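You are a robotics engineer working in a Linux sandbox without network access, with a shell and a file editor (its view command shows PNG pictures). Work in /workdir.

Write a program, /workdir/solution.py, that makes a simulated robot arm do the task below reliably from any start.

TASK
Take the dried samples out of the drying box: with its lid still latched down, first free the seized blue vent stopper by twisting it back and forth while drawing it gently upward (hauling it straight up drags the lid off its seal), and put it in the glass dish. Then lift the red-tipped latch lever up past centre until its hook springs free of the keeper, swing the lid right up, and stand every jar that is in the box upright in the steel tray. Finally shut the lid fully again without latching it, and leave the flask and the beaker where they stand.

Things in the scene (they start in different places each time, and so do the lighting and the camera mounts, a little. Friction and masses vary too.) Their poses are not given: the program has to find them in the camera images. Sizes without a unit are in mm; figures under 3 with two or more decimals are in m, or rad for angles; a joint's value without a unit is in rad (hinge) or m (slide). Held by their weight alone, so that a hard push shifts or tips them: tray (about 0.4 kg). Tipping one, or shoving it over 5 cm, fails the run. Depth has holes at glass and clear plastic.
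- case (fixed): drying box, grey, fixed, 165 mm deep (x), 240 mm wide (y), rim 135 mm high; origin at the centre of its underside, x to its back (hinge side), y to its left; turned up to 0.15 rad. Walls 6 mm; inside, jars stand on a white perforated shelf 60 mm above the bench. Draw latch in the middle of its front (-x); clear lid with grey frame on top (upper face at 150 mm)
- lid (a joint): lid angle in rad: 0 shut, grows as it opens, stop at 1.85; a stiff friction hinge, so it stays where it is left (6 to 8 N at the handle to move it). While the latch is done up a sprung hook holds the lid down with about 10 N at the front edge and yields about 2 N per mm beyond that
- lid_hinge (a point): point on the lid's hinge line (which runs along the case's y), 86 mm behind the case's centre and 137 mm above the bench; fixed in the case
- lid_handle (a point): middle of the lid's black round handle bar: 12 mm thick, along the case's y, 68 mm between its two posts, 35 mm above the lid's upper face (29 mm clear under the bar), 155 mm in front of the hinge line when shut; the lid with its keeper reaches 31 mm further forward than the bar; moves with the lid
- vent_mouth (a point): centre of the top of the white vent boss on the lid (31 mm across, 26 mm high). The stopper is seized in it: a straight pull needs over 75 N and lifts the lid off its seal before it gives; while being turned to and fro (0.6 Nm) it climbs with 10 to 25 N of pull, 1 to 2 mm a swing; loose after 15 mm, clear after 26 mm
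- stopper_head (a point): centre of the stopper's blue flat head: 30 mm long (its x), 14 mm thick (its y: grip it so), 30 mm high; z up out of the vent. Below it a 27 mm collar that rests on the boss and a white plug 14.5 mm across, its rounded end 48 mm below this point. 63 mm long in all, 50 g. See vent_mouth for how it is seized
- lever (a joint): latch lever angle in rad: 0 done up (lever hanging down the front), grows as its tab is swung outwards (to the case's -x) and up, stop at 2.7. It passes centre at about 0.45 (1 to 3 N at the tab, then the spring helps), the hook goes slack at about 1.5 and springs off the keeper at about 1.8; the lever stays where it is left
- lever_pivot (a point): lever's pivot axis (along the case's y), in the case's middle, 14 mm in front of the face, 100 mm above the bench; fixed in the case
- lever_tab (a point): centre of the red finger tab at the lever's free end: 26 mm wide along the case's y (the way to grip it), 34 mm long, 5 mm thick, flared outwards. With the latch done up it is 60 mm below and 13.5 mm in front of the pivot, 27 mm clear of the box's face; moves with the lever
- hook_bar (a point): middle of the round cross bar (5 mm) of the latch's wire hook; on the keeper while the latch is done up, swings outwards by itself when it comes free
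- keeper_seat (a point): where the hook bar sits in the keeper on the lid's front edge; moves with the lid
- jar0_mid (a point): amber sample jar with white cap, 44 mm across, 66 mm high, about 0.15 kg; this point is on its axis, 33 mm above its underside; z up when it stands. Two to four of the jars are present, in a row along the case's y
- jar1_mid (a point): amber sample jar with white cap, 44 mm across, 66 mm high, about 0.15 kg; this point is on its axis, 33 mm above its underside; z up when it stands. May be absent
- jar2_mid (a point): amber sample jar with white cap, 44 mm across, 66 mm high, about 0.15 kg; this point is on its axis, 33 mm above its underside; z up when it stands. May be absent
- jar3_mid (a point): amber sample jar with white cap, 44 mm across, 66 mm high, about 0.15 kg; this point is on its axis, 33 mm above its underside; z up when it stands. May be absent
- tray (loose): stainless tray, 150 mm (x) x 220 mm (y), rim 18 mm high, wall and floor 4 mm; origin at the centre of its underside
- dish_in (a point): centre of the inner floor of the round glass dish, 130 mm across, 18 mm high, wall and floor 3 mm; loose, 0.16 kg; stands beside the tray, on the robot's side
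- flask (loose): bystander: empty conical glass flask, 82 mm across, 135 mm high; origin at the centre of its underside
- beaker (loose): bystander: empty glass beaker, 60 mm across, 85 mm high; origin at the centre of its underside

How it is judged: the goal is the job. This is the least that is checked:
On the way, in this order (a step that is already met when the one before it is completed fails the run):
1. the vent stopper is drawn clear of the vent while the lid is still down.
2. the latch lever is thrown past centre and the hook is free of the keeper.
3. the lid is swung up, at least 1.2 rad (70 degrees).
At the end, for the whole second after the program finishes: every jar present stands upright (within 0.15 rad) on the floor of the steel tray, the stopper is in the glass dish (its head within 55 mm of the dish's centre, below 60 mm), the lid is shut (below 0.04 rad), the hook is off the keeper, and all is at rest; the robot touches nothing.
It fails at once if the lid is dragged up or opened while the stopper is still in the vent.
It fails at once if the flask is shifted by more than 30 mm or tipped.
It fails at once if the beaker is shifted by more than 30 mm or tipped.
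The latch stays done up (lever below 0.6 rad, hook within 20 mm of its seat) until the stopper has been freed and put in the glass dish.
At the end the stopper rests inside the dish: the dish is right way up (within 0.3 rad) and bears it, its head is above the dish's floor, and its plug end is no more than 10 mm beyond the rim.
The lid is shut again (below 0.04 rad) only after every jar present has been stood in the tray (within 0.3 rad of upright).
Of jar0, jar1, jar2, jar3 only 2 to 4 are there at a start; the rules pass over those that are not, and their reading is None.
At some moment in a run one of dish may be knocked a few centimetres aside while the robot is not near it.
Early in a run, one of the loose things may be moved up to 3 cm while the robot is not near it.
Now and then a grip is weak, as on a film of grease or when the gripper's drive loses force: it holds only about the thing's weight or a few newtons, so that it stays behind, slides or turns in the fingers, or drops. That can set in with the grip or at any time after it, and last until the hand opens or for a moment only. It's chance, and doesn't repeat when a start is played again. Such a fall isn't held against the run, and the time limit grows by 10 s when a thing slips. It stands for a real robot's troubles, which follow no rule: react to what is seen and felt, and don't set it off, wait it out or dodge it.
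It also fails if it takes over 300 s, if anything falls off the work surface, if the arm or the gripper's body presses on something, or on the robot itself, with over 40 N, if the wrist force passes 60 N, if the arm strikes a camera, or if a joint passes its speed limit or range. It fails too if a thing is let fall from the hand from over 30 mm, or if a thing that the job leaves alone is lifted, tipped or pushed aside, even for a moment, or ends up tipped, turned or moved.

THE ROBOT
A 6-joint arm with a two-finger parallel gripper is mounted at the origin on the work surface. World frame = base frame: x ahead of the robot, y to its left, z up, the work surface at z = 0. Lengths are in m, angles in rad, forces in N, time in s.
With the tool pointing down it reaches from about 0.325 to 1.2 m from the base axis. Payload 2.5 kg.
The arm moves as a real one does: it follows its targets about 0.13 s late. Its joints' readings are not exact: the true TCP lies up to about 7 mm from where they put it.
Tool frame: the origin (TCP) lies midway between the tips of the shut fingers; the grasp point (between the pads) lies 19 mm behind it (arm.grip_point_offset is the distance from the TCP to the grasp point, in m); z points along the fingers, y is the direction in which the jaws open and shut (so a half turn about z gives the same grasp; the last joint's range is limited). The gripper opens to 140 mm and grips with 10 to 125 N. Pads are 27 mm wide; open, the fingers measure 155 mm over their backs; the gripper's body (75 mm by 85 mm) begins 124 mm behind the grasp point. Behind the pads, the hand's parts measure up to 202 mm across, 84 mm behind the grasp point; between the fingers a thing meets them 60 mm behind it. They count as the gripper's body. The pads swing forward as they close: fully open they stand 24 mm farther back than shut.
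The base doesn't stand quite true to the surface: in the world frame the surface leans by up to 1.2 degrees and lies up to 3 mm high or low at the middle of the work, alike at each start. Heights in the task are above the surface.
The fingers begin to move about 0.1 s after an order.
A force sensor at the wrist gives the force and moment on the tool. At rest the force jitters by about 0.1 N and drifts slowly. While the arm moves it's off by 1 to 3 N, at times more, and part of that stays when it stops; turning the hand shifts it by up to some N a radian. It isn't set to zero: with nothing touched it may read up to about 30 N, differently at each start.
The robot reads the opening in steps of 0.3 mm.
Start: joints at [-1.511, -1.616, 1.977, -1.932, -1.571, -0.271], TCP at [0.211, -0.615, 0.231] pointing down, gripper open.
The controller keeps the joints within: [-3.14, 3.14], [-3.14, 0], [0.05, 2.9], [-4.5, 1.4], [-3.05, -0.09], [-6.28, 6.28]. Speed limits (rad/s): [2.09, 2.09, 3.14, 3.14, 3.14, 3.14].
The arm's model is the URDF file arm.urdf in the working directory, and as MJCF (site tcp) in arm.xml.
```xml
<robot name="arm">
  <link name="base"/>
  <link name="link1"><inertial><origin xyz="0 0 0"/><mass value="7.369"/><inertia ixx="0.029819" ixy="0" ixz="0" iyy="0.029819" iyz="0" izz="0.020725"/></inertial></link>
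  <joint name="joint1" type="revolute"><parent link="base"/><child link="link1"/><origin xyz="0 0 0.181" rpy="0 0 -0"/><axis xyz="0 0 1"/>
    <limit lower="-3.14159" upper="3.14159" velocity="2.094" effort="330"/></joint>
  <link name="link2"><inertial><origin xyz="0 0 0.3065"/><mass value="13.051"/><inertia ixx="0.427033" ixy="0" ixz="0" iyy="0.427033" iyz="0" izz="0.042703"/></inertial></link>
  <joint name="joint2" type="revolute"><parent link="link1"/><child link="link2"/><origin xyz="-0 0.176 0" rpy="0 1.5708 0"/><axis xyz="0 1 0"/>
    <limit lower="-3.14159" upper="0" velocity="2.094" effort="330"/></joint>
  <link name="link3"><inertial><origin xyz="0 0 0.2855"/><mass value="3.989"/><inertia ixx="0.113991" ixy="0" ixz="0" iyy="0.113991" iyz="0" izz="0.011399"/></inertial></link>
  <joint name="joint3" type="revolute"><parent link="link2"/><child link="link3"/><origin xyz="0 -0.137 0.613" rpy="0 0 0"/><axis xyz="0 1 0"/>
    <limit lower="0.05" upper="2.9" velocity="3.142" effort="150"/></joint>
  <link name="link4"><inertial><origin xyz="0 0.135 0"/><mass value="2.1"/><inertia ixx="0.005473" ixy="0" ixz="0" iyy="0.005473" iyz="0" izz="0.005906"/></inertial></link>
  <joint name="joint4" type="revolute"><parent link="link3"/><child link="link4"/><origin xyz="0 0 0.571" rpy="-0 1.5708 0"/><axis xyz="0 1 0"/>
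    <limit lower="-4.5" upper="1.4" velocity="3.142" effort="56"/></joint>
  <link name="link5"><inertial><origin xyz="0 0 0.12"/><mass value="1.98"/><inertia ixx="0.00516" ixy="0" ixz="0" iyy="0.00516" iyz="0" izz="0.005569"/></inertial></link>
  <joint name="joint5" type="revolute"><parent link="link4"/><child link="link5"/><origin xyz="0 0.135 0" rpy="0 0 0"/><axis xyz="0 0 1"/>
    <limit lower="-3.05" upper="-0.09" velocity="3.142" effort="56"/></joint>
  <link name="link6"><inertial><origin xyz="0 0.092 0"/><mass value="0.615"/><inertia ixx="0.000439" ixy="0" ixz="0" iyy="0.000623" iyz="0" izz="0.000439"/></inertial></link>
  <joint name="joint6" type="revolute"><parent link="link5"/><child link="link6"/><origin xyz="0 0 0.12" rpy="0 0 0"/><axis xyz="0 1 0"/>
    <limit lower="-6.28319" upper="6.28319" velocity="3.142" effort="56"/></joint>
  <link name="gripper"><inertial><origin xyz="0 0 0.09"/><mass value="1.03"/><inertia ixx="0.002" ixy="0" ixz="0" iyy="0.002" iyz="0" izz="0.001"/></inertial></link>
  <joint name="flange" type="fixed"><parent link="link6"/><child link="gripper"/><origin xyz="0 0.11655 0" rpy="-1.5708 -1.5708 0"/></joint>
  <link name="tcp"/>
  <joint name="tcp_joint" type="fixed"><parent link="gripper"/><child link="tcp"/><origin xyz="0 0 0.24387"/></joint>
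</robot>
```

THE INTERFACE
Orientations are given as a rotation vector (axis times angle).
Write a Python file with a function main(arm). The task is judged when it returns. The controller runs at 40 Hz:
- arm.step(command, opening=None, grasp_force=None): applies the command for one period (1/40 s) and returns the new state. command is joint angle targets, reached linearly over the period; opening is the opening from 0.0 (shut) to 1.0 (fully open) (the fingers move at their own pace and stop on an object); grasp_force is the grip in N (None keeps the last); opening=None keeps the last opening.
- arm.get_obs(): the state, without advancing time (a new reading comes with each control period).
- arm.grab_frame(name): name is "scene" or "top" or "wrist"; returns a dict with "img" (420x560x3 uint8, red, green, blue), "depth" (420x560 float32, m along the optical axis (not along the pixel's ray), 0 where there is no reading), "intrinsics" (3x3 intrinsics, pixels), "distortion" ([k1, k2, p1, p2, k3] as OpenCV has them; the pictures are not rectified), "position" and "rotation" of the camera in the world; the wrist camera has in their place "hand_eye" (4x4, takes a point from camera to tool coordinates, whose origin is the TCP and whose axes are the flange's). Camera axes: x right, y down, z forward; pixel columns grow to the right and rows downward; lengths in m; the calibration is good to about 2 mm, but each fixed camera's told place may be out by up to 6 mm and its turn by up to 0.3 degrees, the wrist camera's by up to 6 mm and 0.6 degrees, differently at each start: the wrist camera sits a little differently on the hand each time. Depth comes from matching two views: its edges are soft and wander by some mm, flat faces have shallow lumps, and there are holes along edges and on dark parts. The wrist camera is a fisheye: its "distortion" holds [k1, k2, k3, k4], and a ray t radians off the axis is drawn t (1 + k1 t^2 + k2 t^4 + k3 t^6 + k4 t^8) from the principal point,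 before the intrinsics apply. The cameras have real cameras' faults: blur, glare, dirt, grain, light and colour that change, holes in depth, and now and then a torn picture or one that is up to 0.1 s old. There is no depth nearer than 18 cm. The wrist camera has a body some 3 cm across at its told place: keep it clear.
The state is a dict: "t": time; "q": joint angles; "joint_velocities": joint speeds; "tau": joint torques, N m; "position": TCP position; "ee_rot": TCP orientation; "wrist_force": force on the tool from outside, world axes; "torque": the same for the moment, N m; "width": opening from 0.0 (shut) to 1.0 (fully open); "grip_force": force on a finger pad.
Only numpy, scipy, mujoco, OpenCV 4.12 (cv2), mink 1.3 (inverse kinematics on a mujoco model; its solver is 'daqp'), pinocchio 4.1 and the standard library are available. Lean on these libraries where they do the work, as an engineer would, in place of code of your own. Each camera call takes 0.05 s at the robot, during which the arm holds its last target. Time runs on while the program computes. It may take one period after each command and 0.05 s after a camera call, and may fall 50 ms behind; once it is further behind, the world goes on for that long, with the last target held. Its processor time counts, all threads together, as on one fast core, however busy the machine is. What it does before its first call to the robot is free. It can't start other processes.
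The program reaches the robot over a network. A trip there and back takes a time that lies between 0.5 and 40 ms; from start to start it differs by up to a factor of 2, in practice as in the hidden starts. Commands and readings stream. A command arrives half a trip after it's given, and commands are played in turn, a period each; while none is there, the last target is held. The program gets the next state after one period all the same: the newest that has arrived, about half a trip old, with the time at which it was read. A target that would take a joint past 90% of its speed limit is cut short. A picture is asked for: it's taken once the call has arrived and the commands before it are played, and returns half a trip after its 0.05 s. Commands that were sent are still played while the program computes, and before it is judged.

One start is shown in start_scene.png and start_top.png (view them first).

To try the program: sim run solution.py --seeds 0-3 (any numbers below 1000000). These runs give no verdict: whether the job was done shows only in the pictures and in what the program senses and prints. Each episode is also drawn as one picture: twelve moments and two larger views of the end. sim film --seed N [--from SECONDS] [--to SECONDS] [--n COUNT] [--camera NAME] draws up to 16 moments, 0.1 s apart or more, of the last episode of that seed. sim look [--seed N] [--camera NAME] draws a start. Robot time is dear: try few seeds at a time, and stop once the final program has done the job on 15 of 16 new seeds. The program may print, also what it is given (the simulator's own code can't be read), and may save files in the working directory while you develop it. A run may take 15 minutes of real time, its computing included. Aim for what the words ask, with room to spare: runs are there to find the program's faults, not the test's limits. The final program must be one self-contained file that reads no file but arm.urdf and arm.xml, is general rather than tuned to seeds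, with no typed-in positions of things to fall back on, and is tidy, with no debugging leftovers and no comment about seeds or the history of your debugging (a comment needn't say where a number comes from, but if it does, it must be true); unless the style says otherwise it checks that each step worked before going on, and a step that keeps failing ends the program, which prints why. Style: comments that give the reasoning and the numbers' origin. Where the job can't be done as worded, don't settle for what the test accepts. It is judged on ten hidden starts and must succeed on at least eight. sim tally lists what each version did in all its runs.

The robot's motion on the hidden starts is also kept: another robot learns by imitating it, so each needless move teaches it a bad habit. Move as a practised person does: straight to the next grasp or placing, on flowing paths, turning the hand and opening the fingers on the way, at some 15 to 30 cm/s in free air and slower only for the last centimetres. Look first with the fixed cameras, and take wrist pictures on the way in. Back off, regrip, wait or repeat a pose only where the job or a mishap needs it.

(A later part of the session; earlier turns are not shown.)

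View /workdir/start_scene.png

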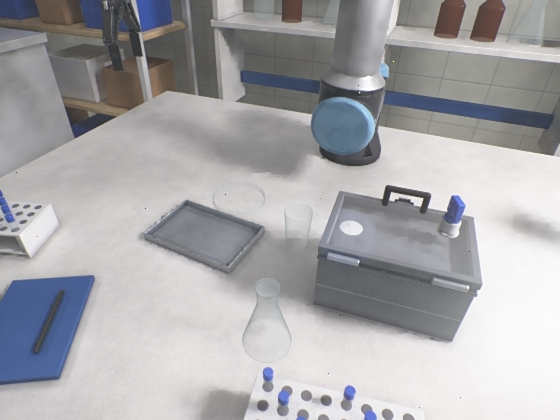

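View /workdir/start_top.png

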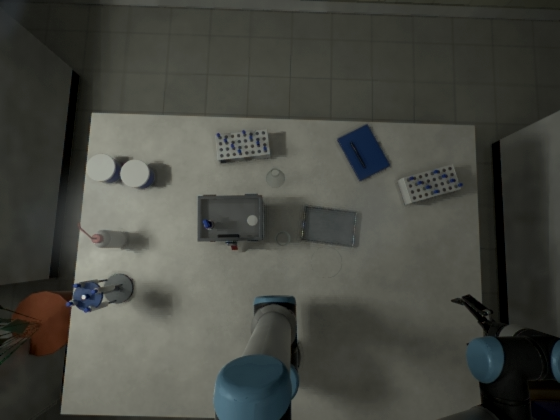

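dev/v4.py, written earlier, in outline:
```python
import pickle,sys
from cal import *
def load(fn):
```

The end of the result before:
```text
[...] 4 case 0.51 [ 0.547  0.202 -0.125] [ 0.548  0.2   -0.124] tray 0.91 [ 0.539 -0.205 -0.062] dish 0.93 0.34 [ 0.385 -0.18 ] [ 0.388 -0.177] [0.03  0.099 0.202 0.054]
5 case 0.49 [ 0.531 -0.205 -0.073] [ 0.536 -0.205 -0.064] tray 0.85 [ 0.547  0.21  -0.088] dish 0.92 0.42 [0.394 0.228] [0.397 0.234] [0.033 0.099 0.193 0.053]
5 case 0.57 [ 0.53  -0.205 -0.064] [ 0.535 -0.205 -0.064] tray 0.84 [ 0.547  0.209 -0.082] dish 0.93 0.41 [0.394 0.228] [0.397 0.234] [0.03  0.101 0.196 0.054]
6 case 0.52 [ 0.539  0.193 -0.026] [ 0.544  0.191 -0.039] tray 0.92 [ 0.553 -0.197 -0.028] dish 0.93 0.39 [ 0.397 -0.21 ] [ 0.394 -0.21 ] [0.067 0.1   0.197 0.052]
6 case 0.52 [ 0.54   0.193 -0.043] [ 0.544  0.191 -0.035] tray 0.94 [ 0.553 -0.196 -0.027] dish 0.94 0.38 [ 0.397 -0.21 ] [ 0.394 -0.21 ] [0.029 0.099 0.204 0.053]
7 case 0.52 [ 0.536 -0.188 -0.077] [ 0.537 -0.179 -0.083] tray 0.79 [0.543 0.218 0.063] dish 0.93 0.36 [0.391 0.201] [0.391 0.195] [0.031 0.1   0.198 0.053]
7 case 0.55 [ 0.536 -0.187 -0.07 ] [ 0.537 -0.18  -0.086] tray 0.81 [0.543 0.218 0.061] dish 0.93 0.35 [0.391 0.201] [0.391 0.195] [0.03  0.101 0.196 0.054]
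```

```bash
cd /workdir; cat > dev/ex2_body.py <<'E'
def job(arm):
    np.set_printoptions(precision=4,suppress=True)
    h=Hand(arm)
    def note(*a): print('%.1f'%h.obs['t'],*a)
    c1,T=fixed(arm,'top');c2,S=fixed(arm,'scene')
    f=arm.grab_frame('wrist');L=Lens(f);he,_=calibrate_wrist(f,L,.0128)
    h.set_bench(plane_frame((c1+c2)/2))
    where,_=fit_case(S,find_case(T)[1]);w0=where
    tray=find_tray(S)[1];dish=find_dish([S,T])[1]
    def look():
        h.wait(.125);f=arm.grab_frame('wrist');h.obs=arm.get_obs();return View(f,L,h.tool()@he)
    P=S.points;s=np.median(P[S.valid&blue(S)&(P[...,2]>.185)&(P[...,2]<.22)&(box_distance(P,where,CASE_HALF)<0)],0)-[.008,0,0]
    h.move((pose([s[0],s[1],.27],where[2]),.3),gap=.05)
    v=look();where,dz=fit_case(v,where);shift=np.r_[where[:2]-w0[:2],dz]
    P=v.points;q=P[v.valid&blue(v)&(P[...,2]>.203+dz)&(P[...,2]<.225+dz)&(box_distance(P,where,CASE_HALF)<0)]
    r=cv2.minAreaRect(q[:,:2].astype('f4'));yaw=np.radians(r[2])+(np.pi/2 if r[1][1]>r[1][0] else 0);yaw=(yaw+np.pi/2)%np.pi-np.pi/2
    top=np.percentile(q[:,2],70);note('stopper',r,yaw,top-dz,shift)
    g=pose([*r[0],top-.024],yaw)
    h.tare()
    h.move((g+[0,0,.035,0,0,0],.15),(g,.08))
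    h.wait(.15);h.tare()
    for i in range(40):
        h.step(g,0,30 if i<25 else 90);g[:2]+=np.clip(h.force[:2]*.0003,-.01,.01)*DT
    note('gap',h.gap,h.force)
    z0=g[2]
    for i in range(40*25):
        t=i*DT;F=h.force
        g[:2]+=np.clip(F[:2]*.0003,-.01,.01)*DT
        g[2]+=np.clip((17+F[2])*.0004,-.01,.01)*DT
        p=g.copy();p[3]+=.35*np.sin(t*2*np.pi/1.2)*min(1,t/.3)
        h.step(p)
        if g[2]-z0>.024 and i%24==0: break
        if np.linalg.norm(F)>45: note('force');return
    note('loose',g[2]-z0,h.gap)
    g[2]=z0+.065
    d=np.r_[dish,0]+shift
    lean=np.array([.6,0]);ax=np.array([np.sin(.6),0,np.cos(.6)])
    e=pose(d+[-.022,0,.003+.007]+ax*(.032),0,lean)
    h.move((g,.12),(pose([d[0],d[1]*.3,.22],0,lean*.5),.28),(e+[0,0,.04,0,0,0],.25),(e+[0,0,.012,0,0,0],.1))
    look();h.tare()
    p=h.target.copy()
    for i in range(80):
        p[2]-=.012*DT;h.step(p)
        if h.force[2]>2.5:break
    note('touch',h.tool()[2,3]-e[2],h.force);p[2]=h.tool()[2,3]+.0005;h.step(p)
    h.wait(.5,gap=.05);note(h.force)
    def C(): return transform(rot_z(where[2]),[*where[:2],dz])
    def cp(x,y,z,yaw=0,lean=0): return pose(apply(C(),np.array([x,y,z])),where[2]+yaw,lean*heading(where[2]))
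    h.move((p+np.r_[ax*.04,0,0,0],.15),(pose([d[0],d[1]*.7,.15],0),.28),(cp(-.165,np.sign(d[1])*.08,.14,0,-.3),.28),(cp(-.15,0,.10,0,-.4),.2),gap=.05)
    v=look();where,dz=fit_case(v,where);note('case',where,dz);arm.grab_frame('scene')
    def arc(piv,vec,a):
        return np.array(piv)+Rotation.from_rotvec([0,a,0]).apply(vec)
    def lever(a):
        lean=-.4+.2*a/2.15
        return cp(*(arc([-.0965,0,.1],[-.0135,0,-.06],a)-.012*np.array([np.sin(lean),0,np.cos(lean)])),0,lean)
    def bar(a,back=0):
        lean=-.05+.45*a/1.8
        return cp(*(arc([.086,0,.137],[-.155,0,.048],a)+(back-.016)*np.array([np.sin(lean),0,np.cos(lean)])),side*np.pi/2,lean)
    def swing(fn,a0,a1,T):
        give=np.zeros(6)
        for u in np.linspace(0,1,int(T/DT)):
            a=a0+(a1-a0)*(u*u*(3-2*u));F=h.force
            t=(fn(a+.01)-fn(a))[:3];t/=np.linalg.norm(t)
            give[:3]+=np.clip((F-t*(F@t))*.0004,-.01,.01)*DT
            h.step(fn(a)+give)
            if np.linalg.norm(F)>40: raise Failure('force %s %s'%(a,F))
        note('swing',give,h.gap,h.force)
    h.move((lever(0),.1));h.wait(.1);h.tare();h.wait(.7,gap=0,grip=15);note('tab',h.gap,h.force)
    swing(lever,0,2.15,2.5)
    look();h.wait(.4,gap=.06);look()
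    side=np.sign(where[1])
    p=h.target.copy();p[2]+=.09;p[0]-=.02
    h.move((p,.2),(bar(0,.06),.2),gap=.04);look();arm.grab_frame('scene')
    h.move((bar(0),.1));h.wait(.1);h.tare();h.wait(.7,gap=0,grip=25);note('bar',h.gap,h.force)
    swing(bar,0,1.8,3)
    h.wait(.3,gap=.032);look()
    h.move((bar(1.8,.085),.2),(cp(.06,0,.35,side*np.pi/2),.28),(cp(0,-side*.08,.21,side*np.pi/2),.28));h.wait(.5,gap=.07)
    look();arm.grab_frame('scene');arm.grab_frame('top')
    h.move((cp(0,-side*.08,.16,side*np.pi/2),.28));look()
def main(arm): run(job,arm)
E
mk(){ cat dev/base.py; sed -n '2,/^if __name__/p' dev/cal.py | head -n -1;  sed -n '2,/^if __name__/p' dev/per.py | head -n -1; cat dev/log.py $1; }; mk dev/ex2_body.py > dev/ex2.py; sim run dev/ex2.py --seeds 0-1
```

```text
seed 0: ran (36.24 s, 0.25 s of it while the program computed)
  peaks (forces smoothed over 0.04 s; joint_speed as a share of its limit): {'wrist_N': 19.66, 'joint_speed': 0.55}
  printed:
    4.2 stopper ((0.5288083553314209, 0.27104488015174866), (0.028905536979436874, 0.013964654877781868), 7.812963008880615) 0.13636192884148968 0.21413161 [-0.0039  0.0062 -0.0047]
    6.5 gap 0.010008 [-0.761   0.0634  4.419 ]
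    10.8 loose 0.02615475022846886 0.009729999999999999
    15.0 touch 0.0010084347110525735 [0.4941 0.3564 5.5328]
    15.6 [ 0.2554 -0.318   0.1782]
    18.6 case [ 0.5426  0.1929 -0.1433] -0.0052909106
    20.7 tab 0.025019999999999997 [-2.7769  3.0129  3.609 ]
    23.2 swing [-0.0022  0.0005  0.0013  0.      0.      0.    ] 0.025019999999999997 [-4.9947  0.9685 -1.7234]
    27.9 bar 0.010286 [ 9.7813 -1.0402 -3.8481]
    30.9 swing [-0.0013  0.0006  0.0095  0.      0.      0.    ] 0.010286 [-2.4096  0.4837  7.431 ]
    TAG 0.45512
seed 1: ran (35.27 s, 0.42 s of it while the program computed)
  peaks (forces smoothed over 0.04 s; joint_speed as a share of its limit): {'wrist_N': 28.69, 'joint_speed': 0.61}
  printed:
    2.9 stopper ((0.5026019811630249, -0.13013291358947754), (0.01375958789139986, 0.029357735067605972), 81.07522583007812) -0.15576669426208056 0.21403535 [-0.0055  0.001   0.0091]
    5.2 gap 0.010008 [-0.6744  0.2137  4.6977]
    9.4 loose 0.026717906900664307 0.010008
    13.7 touch -0.002299749734673326 [ 0.5238 -0.1343  6.1421]
    14.2 [0.0373 0.4331 0.0232]
    17.4 case [ 0.5365 -0.2023  0.1344] 0.006778553
    19.6 tab 0.025019999999999997 [  0.6648 -10.7215  -7.1934]
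    22.1 swing [-0.0019 -0.001   0.0009  0.      0.      0.    ] 0.025019999999999997 [-5.0873  0.4061 -2.1712]
    26.8 bar 0.010286 [26.2799  2.6957 -9.2248]
    29.8 swing [-0.001   0.0024  0.0096  0.      0.      0.    ] 0.010286 [-3.905  -1.4543  4.4574]
    TAG 0.45437
seed 0 drawn, picture: /workdir/pics/film_12_0.png
seed 1 drawn, picture: /workdir/pics/film_12_1.png
2 run
```

```bash
cd /workdir; cp data/run_0.45512.pkl data/ex2_0.pkl; cp data/run_0.45437.pkl data/ex2_1.pkl; cat > dev/frames.py <<'E'
import pickle,cv2,numpy as np,sys
log,fr,_=pickle.load(open(sys.argv[1],'rb'))
t0,t1=float(sys.argv[2]),float(sys.argv[3]); dep=len(sys.argv)>4
I=[]
for n,f,o in fr:
    if t0<=o['t']<=t1:
        im=f['img'][...,::-1];im=np.clip(im*(220/max(np.percentile(im,95),110)),0,255).astype('u1');cv2.putText(im,'%s %.1f'%(n,o['t']),(5,20),0,.6,(0,255,255),2);I.append(im)
        if dep:
            h=cv2.applyColorMap(np.clip((f['depth']-.18)/(.35 if n=='wrist' else 1.2)*255,0,255).astype('u1'),cv2.COLORMAP_TURBO);h[f['depth']==0]=0;I.append(h)
k=4 if dep or len(I)>9 else 3
while len(I)%k:I.append(I[0]*0)
cv2.imwrite('m.png',np.vstack([np.hstack(I[i:i+k]) for i in range(0,len(I),k)]))
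E
cat > dev/plot.py <<'E'
import pickle,cv2,numpy as np,sys,mujoco
log,fr,_=pickle.load(open(sys.argv[1],'rb'))
t0,t1=float(sys.argv[2]),float(sys.argv[3])
log=[l for l in log if t0<=l['t']<=t1];t=np.array([l['t'] for l in log])
A=lambda k:np.array([l[k] for l in log]).reshape(len(log),-1)
m=mujoco.MjModel.from_xml_path('arm.xml');d=mujoco.MjData(m);C=[]
for q in A('cmd'): d.qpos[:]=q;mujoco.mj_kinematics(m,d);C.append(d.site_xpos[0].copy())
C=np.array(C);P=A('position')
S=[('F',A('wrist_force')-A('wrist_force')[0]),('M',A('torque')-A('torque')[0]),('pos mm',(P-P[0])*1e3),('cmd-pos',(C-P)*1e3),('gap,grip',np.c_[A('width')*140,A('grip_force')]),('speed',np.c_[np.r_[0,np.linalg.norm(np.diff(P,axis=0),axis=1)/np.maximum(np.diff(t),.02)],A('joint_velocities')[:,5]/10])]
out=[]
for n,y in S:
    im=np.full((230,1800,3),255,'u1');lo,hi=y.min(),y.max()+1e-6
    Y=lambda v:220-(v-lo)/(hi-lo)*205
    for v in np.linspace(lo,hi,5): cv2.putText(im,'%.2f'%v,(0,int(Y(v))),0,.45,(0,0,0));cv2.line(im,(60,int(Y(v))),(1800,int(Y(v))),(230,230,230))
    cv2.line(im,(60,int(Y(0))),(1800,int(Y(0))),(150,150,150))
    for s in range(int(t0)+1,int(t1)+1): x=int(60+(s-t0)/(t1-t0)*1740);cv2.line(im,(x,0),(x,230),(220,220,220));cv2.putText(im,str(s),(x,228),0,.4,(0,0,0))
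    for c,k in zip(y.T,((0,0,255),(0,160,0),(255,0,0))): cv2.polylines(im,[np.c_[60+(t-t0)/(t1-t0)*1740,Y(c)].astype('i4')],False,k,1,cv2.LINE_AA)
    cv2.putText(im,n,(80,15),0,.6,(0,0,0));out.append(im)
cv2.imwrite('p.png',np.vstack(out))
E
python dev/frames.py data/ex2_1.pkl 10 40; python dev/plot.py data/ex2_1.pkl 3.5 10
```

View /workdir/m.png

View /workdir/p.png

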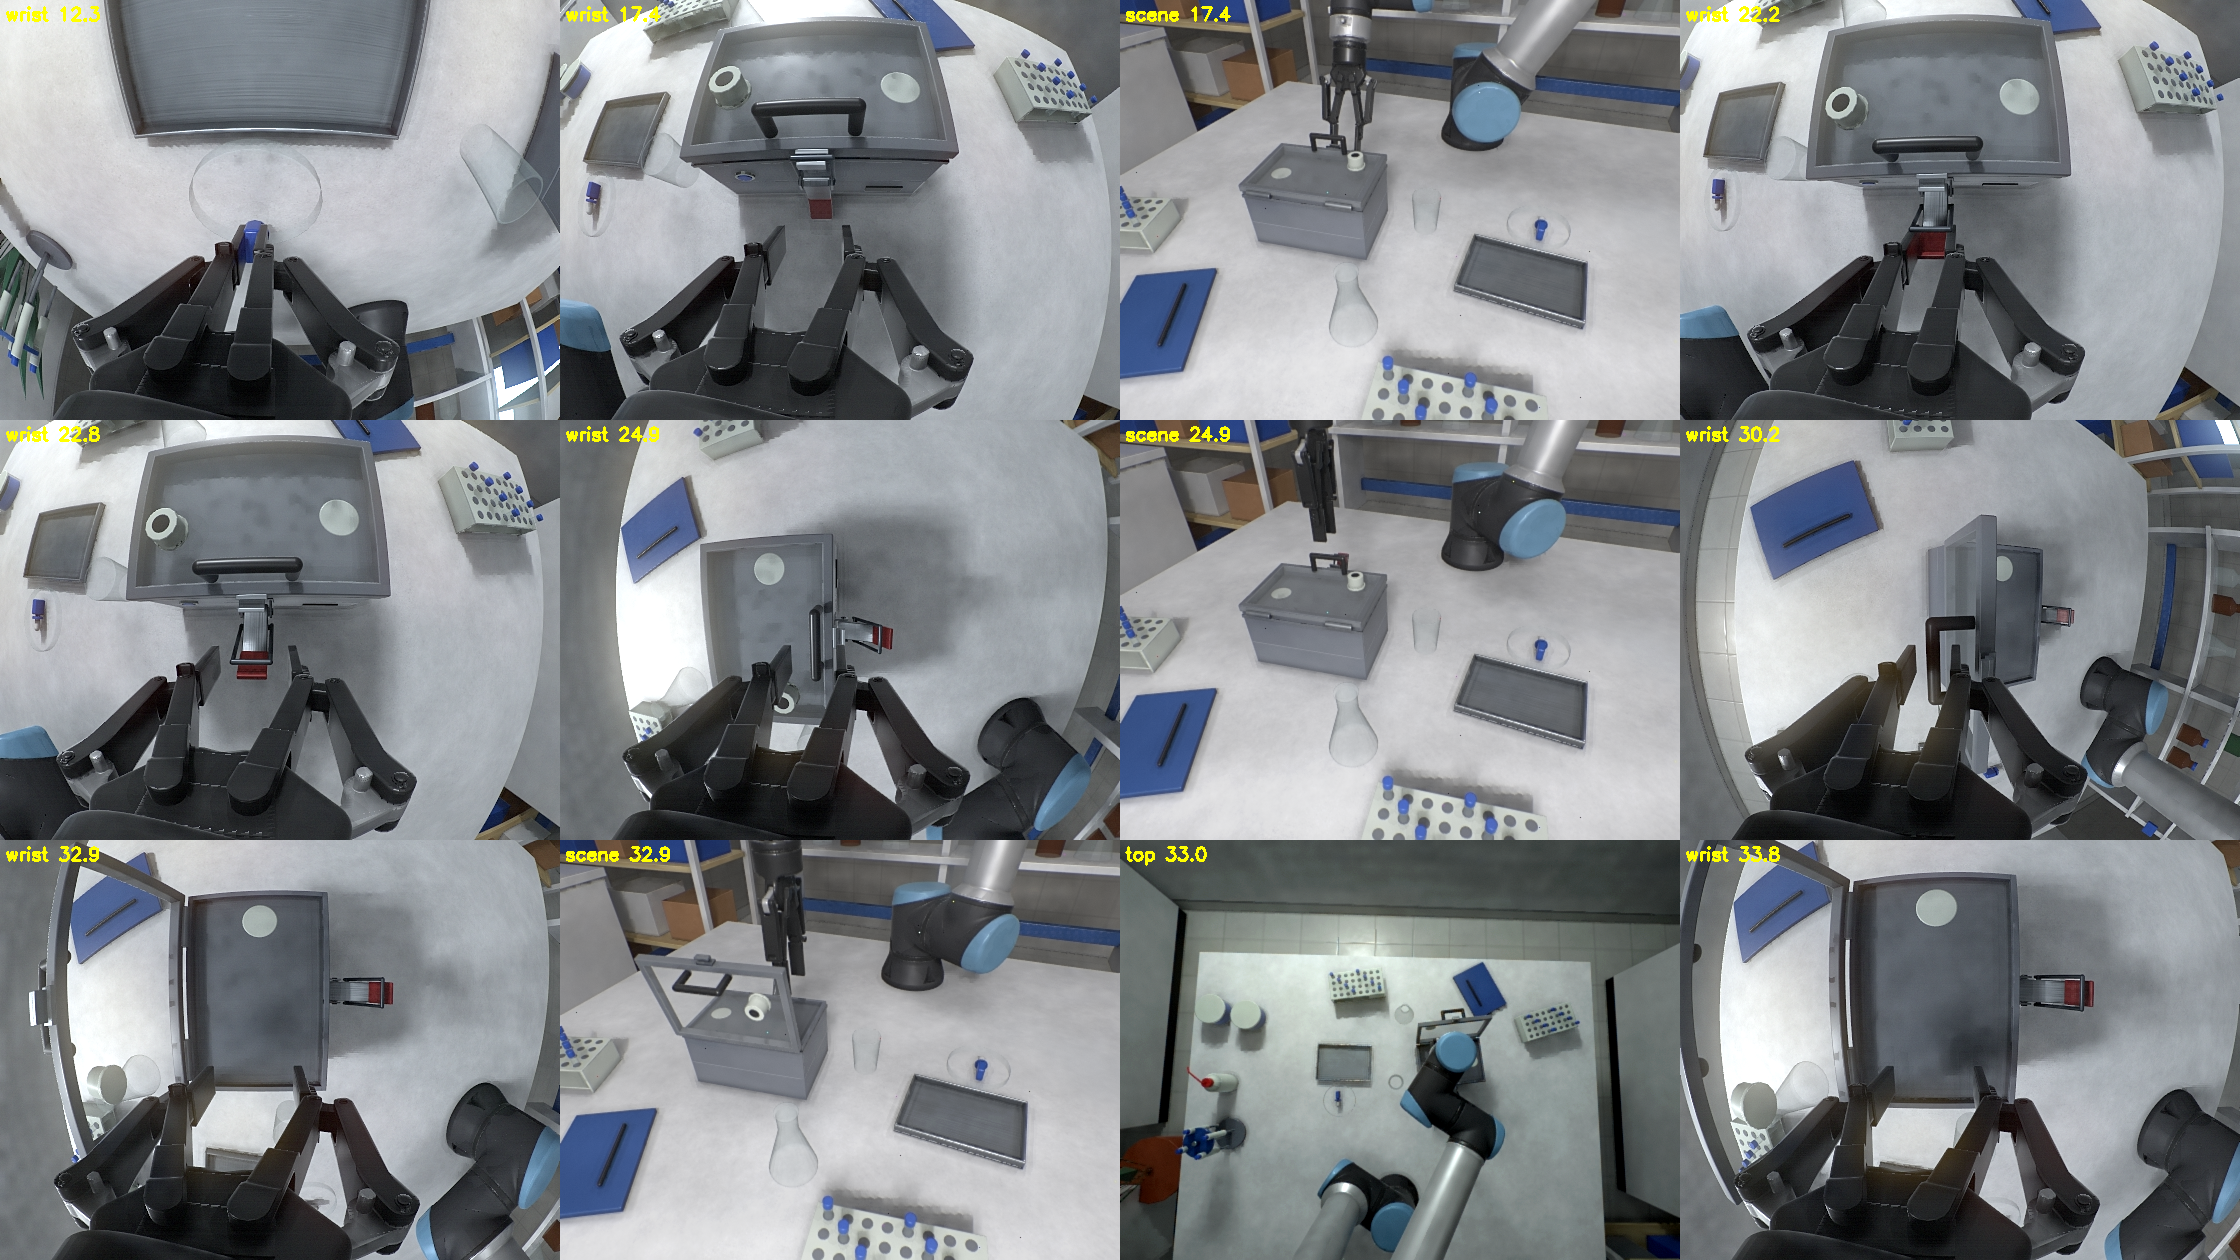

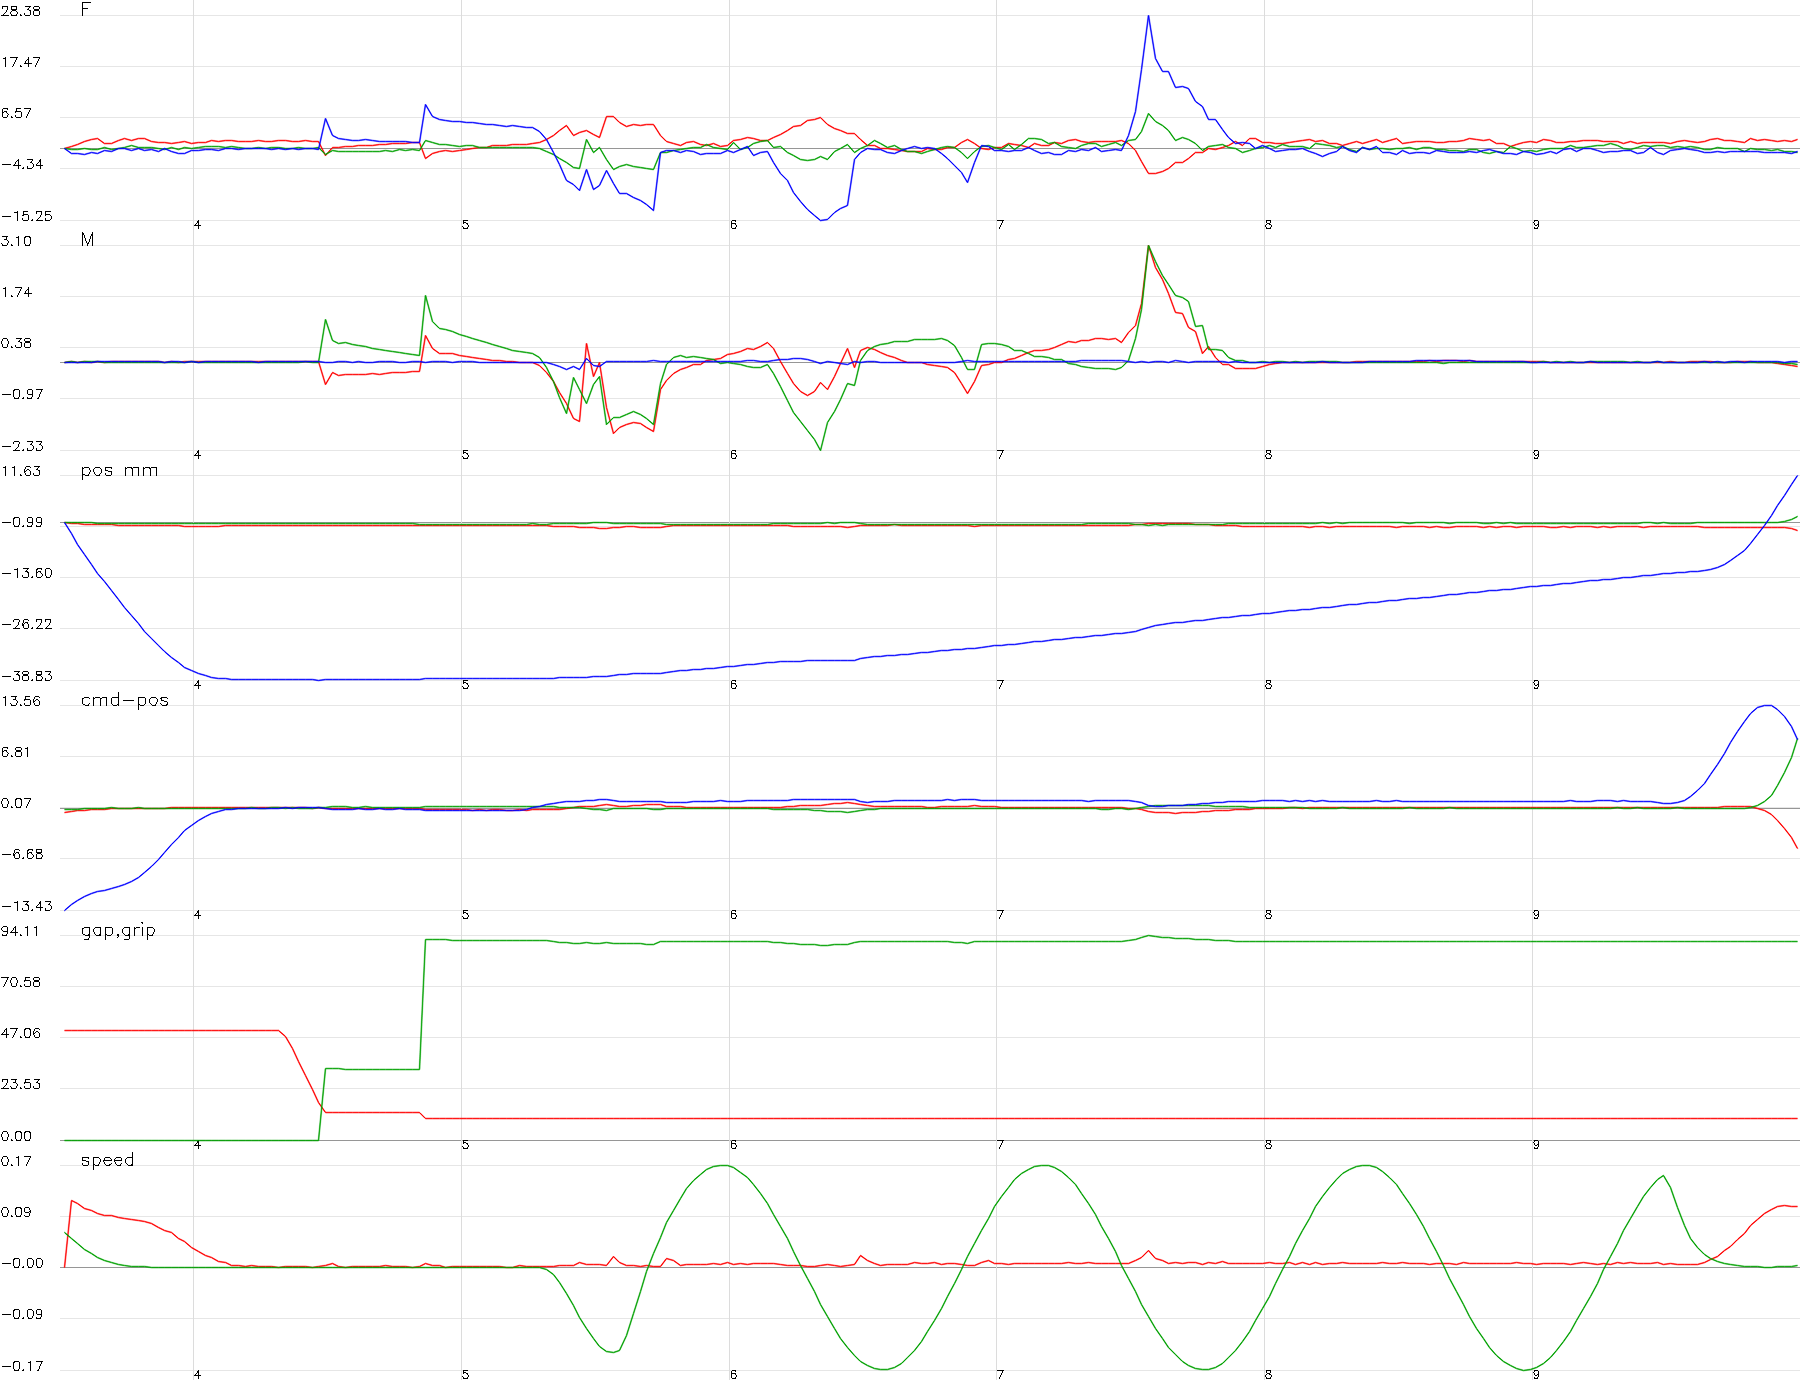

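```bash
cd /workdir; cat > dev/v5.py <<'E'
from v4 import *
rows=[]
for fn,x0 in(('data/ex2_0.pkl',[0.5426,0.1929,-0.1433,-.0053]),('data/ex2_1.pkl',[0.5365,-0.2023,0.1344,.0068])):
    V,W=load(fn);v=W[-1]
    z=v.points[...,2]-x0[3]
    h=cv2.applyColorMap(np.clip((z-.04)/.11*255,0,255).astype('u1'),cv2.COLORMAP_TURBO);h[~v.valid]=0
    im=v.img[...,::-1];im=np.clip(im*(220/max(np.percentile(im,80),60)),0,255).astype('u1')
    rows.append(cv2.resize(np.hstack([im[:320,120:440],h[:320,120:440]]),None,fx=2.4,fy=2.4,interpolation=cv2.INTER_CUBIC))
    print((z[30:280:8,260]*1000).round())
cv2.imwrite('m.png',np.vstack(rows))
E
python dev/v5.py
```

View /workdir/m.png

View /workdir/pics/film_12_0.png

```text
[  1. 134. 125. 127. 127. 127. 126. 127. 126. 126. 125. 127. 126. 125.
 126. 126. 126. 126. 126. 127. 126. 126. 126. 126. 127. 126. 126. 127.
 126. 131. 381. 381.]
[ 12. 136. 130. 131. 131. 129. 130. 130. 130. 129. 130. 129. 129. 129.
 129. 130. 128. 129. 128. 129. 129. 127. 129. 129. 128. 127. 128. 128.
 128. 134. 382. 382.]
```

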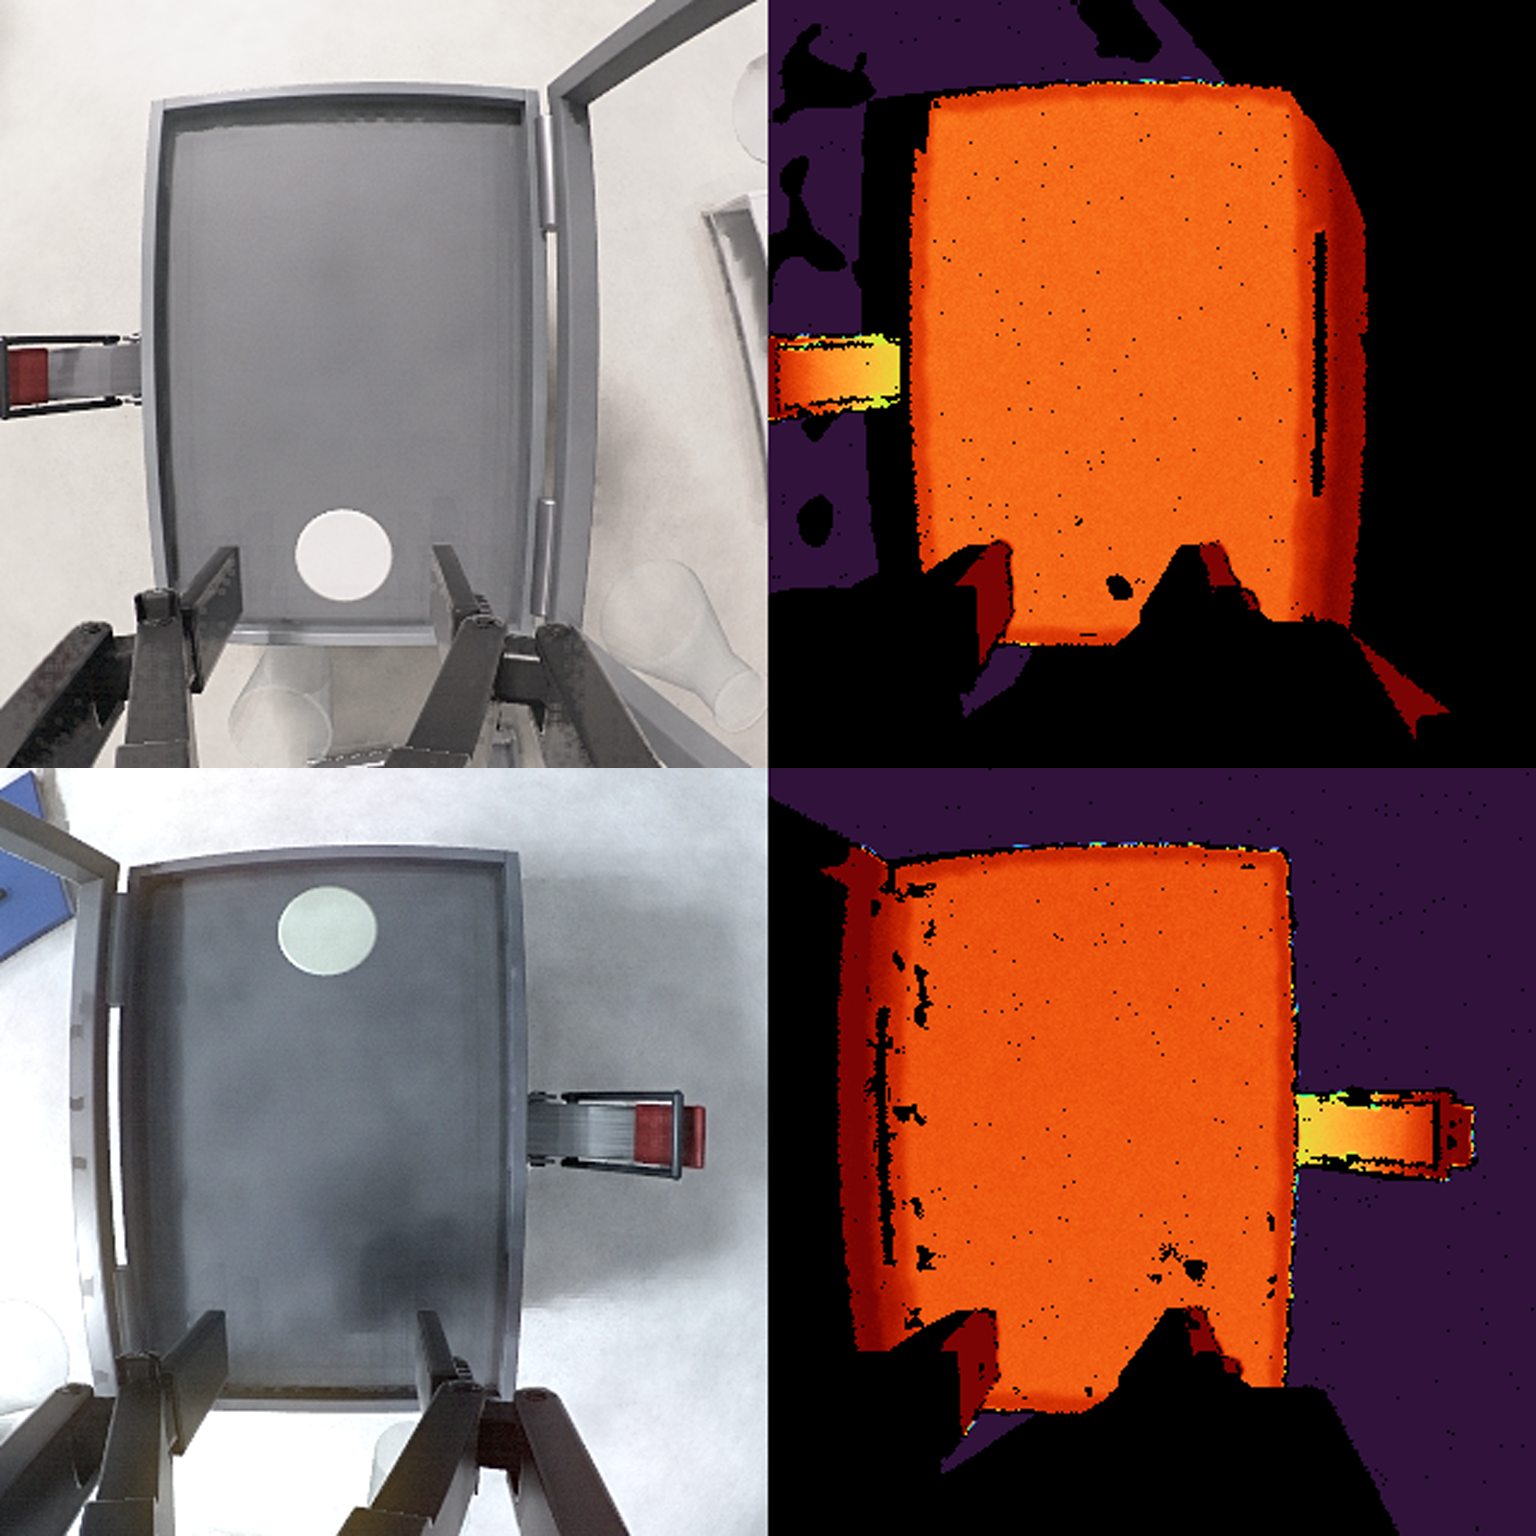

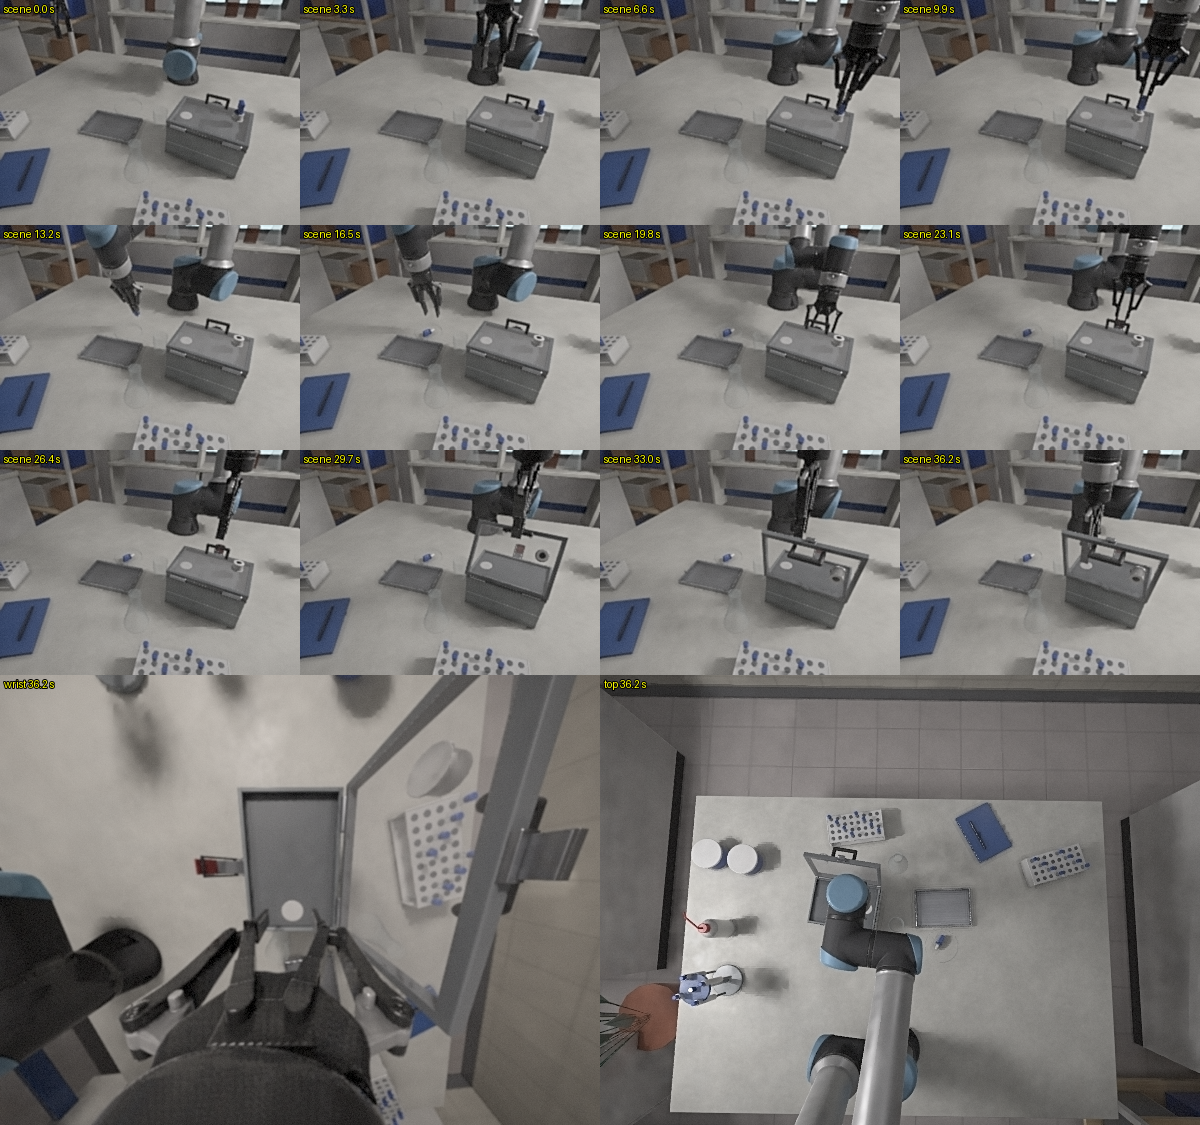

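```bash
cd /workdir; python - <<'E'
s=open('dev/ex2_body.py').read()
s=s.replace("""    h.move((cp(0,-side*.08,.16,side*np.pi/2),.28));look()
""","""    Y=side*np.pi/2;n=0
    tr=transform(rot_z(tray[2]),np.r_[tray[:2],0]+shift)
    for y in side*np.array([-.081,-.027,.027,.081]):
        h.move((cp(0,y,.19,Y),.25),(cp(0,y,.15,Y),.2),gap=.085);look();h.tare()
        for p in h.path([(cp(0,y,.092,Y),.04)]):
            h.step(p)
            if np.linalg.norm(h.force)>10: note('blocked',y,h.tool()[2,3]-dz,h.force);h.move((cp(0,y,.2,Y),.1));return
        h.wait(.1);h.tare();h.wait(.8,gap=0,grip=20);note('slot',y,h.gap,h.force);look()
        if h.gap<.02: h.wait(.4,gap=.085);h.move((cp(0,y,.15,Y),.2));continue
        h.move((cp(0,y,.20,Y),.15));look();arm.grab_frame('scene')
        e=pose(apply(tr,np.array([.022*(-1)**n,side*(-.069+.046*n),.004+.032])),tray[2]+Y);n+=1
        h.move((pose([e[0],-side*.03,.2],e[3]),.25),(e+[0,0,.08,0,0,0],.25),(e+[0,0,.01,0,0,0],.12));look();h.tare()
        p=h.target.copy()
        for i in range(80):
            p[2]-=.015*DT;h.step(p)
            if h.force[2]>3:break
        note('touch',h.tool()[2,3]-e[2],h.force);p[2]=h.tool()[2,3]+.0003;h.step(p)
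        h.wait(.3,gap=.07);h.move((e+[0,0,.06,0,0,0],.15),(pose([e[0],-side*.03,.19],e[3]),.25))
    look();arm.grab_frame('scene');arm.grab_frame('top')
    h.move((cp(0,0,.22,Y),.25),(cp(.06,0,.35,Y),.25),(bar(1.8,.085),.25),gap=.032);look()
    h.move((bar(1.8),.1));h.wait(.1);h.tare();h.wait(.7,gap=0,grip=25);note('bar',h.gap,h.force)
    swing(bar,1.8,0,3);h.wait(.3,gap=.04);h.move((bar(0,.07),.15));look();arm.grab_frame('scene')
""")
open('dev/ex3_body.py','w').write(s)
E
mk(){ cat dev/base.py; sed -n '2,/^if __name__/p' dev/cal.py | head -n -1;  sed -n '2,/^if __name__/p' dev/per.py | head -n -1; cat dev/log.py $1; }; mk dev/ex3_body.py > dev/ex3.py; sim run dev/ex3.py --seeds 3-4
```

```text
seed 3: stopped at 88.65 s: the program stopped with an error, or used up its computing time (88.65 s, 0.28 s of it while the program computed)
  peaks (forces smoothed over 0.04 s; joint_speed as a share of its limit): {'wrist_N': 49.77, 'joint_speed': 0.6}
  printed:
    Traceback (most recent call last):
      File "/workdir/dev/ex3.py", line 376, in main
        def main(arm): run(job,arm)
                       ~~~^^^^^^^^^
      File "/workdir/dev/ex3.py", line 274, in run
        pickle.dump((r.log,r.fr,r.notes),open(f'/workdir/data/run_{tag}.pkl','wb'))
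        ~~~~~~~~~~~^^^^^^^^^^^^^^^^^^^^^^^^^^^^^^^^^^^^^^^^^^^^^^^^^^^^^^^^^^^^^^^^
    OSError: [Errno 27] File too large
    3.0 stopper ((0.5056817531585693, -0.12700602412223816), (0.0137109886854887, 0.029287127777934074), 80.14106750488281) -0.1720708327716549 0.2143318 [-0.0021  0.0002 -0.0004]
    5.3 gap 0.010286 [-0.564   0.0627  4.1218]
    9.5 loose 0.026055953138340304 0.010286
    13.5 touch 0.0003694394946326743 [0.664  0.051  5.8416]
    14.0 [0.1055 0.1916 0.5579]
    17.0 case [ 0.5322 -0.2024  0.0252] -0.002449751
    19.2 tab 0.025019999999999997 [-0.1913 -6.5807 -4.0378]
    21.7 swing [-0.0026 -0.0007  0.0011  0.      0.      0.    ] 0.025019999999999997 [-5.6697  0.1741 -1.338 ]
    26.4 bar 0.010286 [25.2285  0.4229 -9.5443]
    29.4 swing [-0.0012  0.0016  0.0092  0.      0.      0.    ] 0.010286 [-3.4311 -0.4647  4.4273]
    36.3 slot 0.081 0.042256 [ 0.0587 -0.3187  2.7458]
    41.5 touch -0.0005386929879361776 [-1.9204 -0.9811  9.287 ]
    48.0 slot 0.027 0.042533999999999995 [ 0.5014 -0.3774  3.2314]
    53.3 touch -0.0011444959405463376 [-2.2296  0.2173 16.3524]
    60.0 slot -0.027 0.042533999999999995 [0.164  0.0005 3.2544]
    65.3 touch -0.001169956711060259 [-2.9057  0.5489 14.4759]
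    72.0 slot -0.081 0.042256 [-0.2023 -0.114   2.5341]
    77.4 touch -0.0016268919241697252 [-3.7706 -0.9305 14.7322]
    84.2 bar 0.010564 [-1.2232  0.2194  0.7878]
    87.2 swing [ 0.0006 -0.0011  0.0013  0.      0.      0.    ] 0.010564 [-5.9857 11.1612 33.2379]
seed 4: ran (80.42 s, 0.85 s of it while the program computed)
  peaks (forces smoothed over 0.04 s; joint_speed as a share of its limit): {'wrist_N': 19.66, 'joint_speed': 0.55}
  printed:
    4.2 stopper ((0.5332165956497192, 0.2807157039642334), (0.031068868935108185, 0.014361108653247356), 12.779566764831543) 0.22304551702475028 0.21448462 [ 0.0007  0.0034 -0.0015]
    6.5 gap 0.010286 [-0.4437 -0.5488  4.6224]
    10.8 loose 0.02669035109906176 0.010286
    15.3 touch -0.0013949469442228052 [0.8855 1.1423 6.3418]
    15.8 [-0.2467  0.0003  0.5276]
    18.9 case [ 0.5496  0.203  -0.1255] -0.0014082491
    21.0 tab 0.025019999999999997 [-5.5757 -4.5919  7.0442]
    23.5 swing [-0.0023 -0.0006  0.0011  0.      0.      0.    ] 0.025019999999999997 [-5.1679  0.3278 -1.8182]
    28.2 bar 0.010286 [ 1.0473 -0.5739  0.8792]
    31.2 swing [-0.0018  0.0008  0.0098  0.      0.      0.    ] 0.010286 [-1.7265  0.9926  7.5715]
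    38.1 slot -0.081 0.0 [0.0452 0.1842 0.0649]
    43.3 slot -0.027 0.0 [-0.0856  0.0883 -0.0215]
    48.5 slot 0.027 0.042533999999999995 [0.5825 0.0288 1.8057]
    54.2 touch -8.79935744751148e-05 [-1.0387  1.676   8.307 ]
    61.3 slot 0.081 0.042256 [0.3689 0.1746 1.9455]
    67.0 touch -0.000865927658911185 [-1.2247  1.8989  9.9779]
    74.1 bar 0.010564 [-0.8197  0.2546  0.8518]
    77.1 swing [-0.     -0.0008  0.0014  0.      0.      0.    ] 0.010564 [ 2.3316 -0.0304  2.2343]
    TAG 0.47121
seed 3 drawn, picture: /workdir/pics/film_14_3.png
seed 4 drawn, picture: /workdir/pics/film_14_4.png
2 run
```

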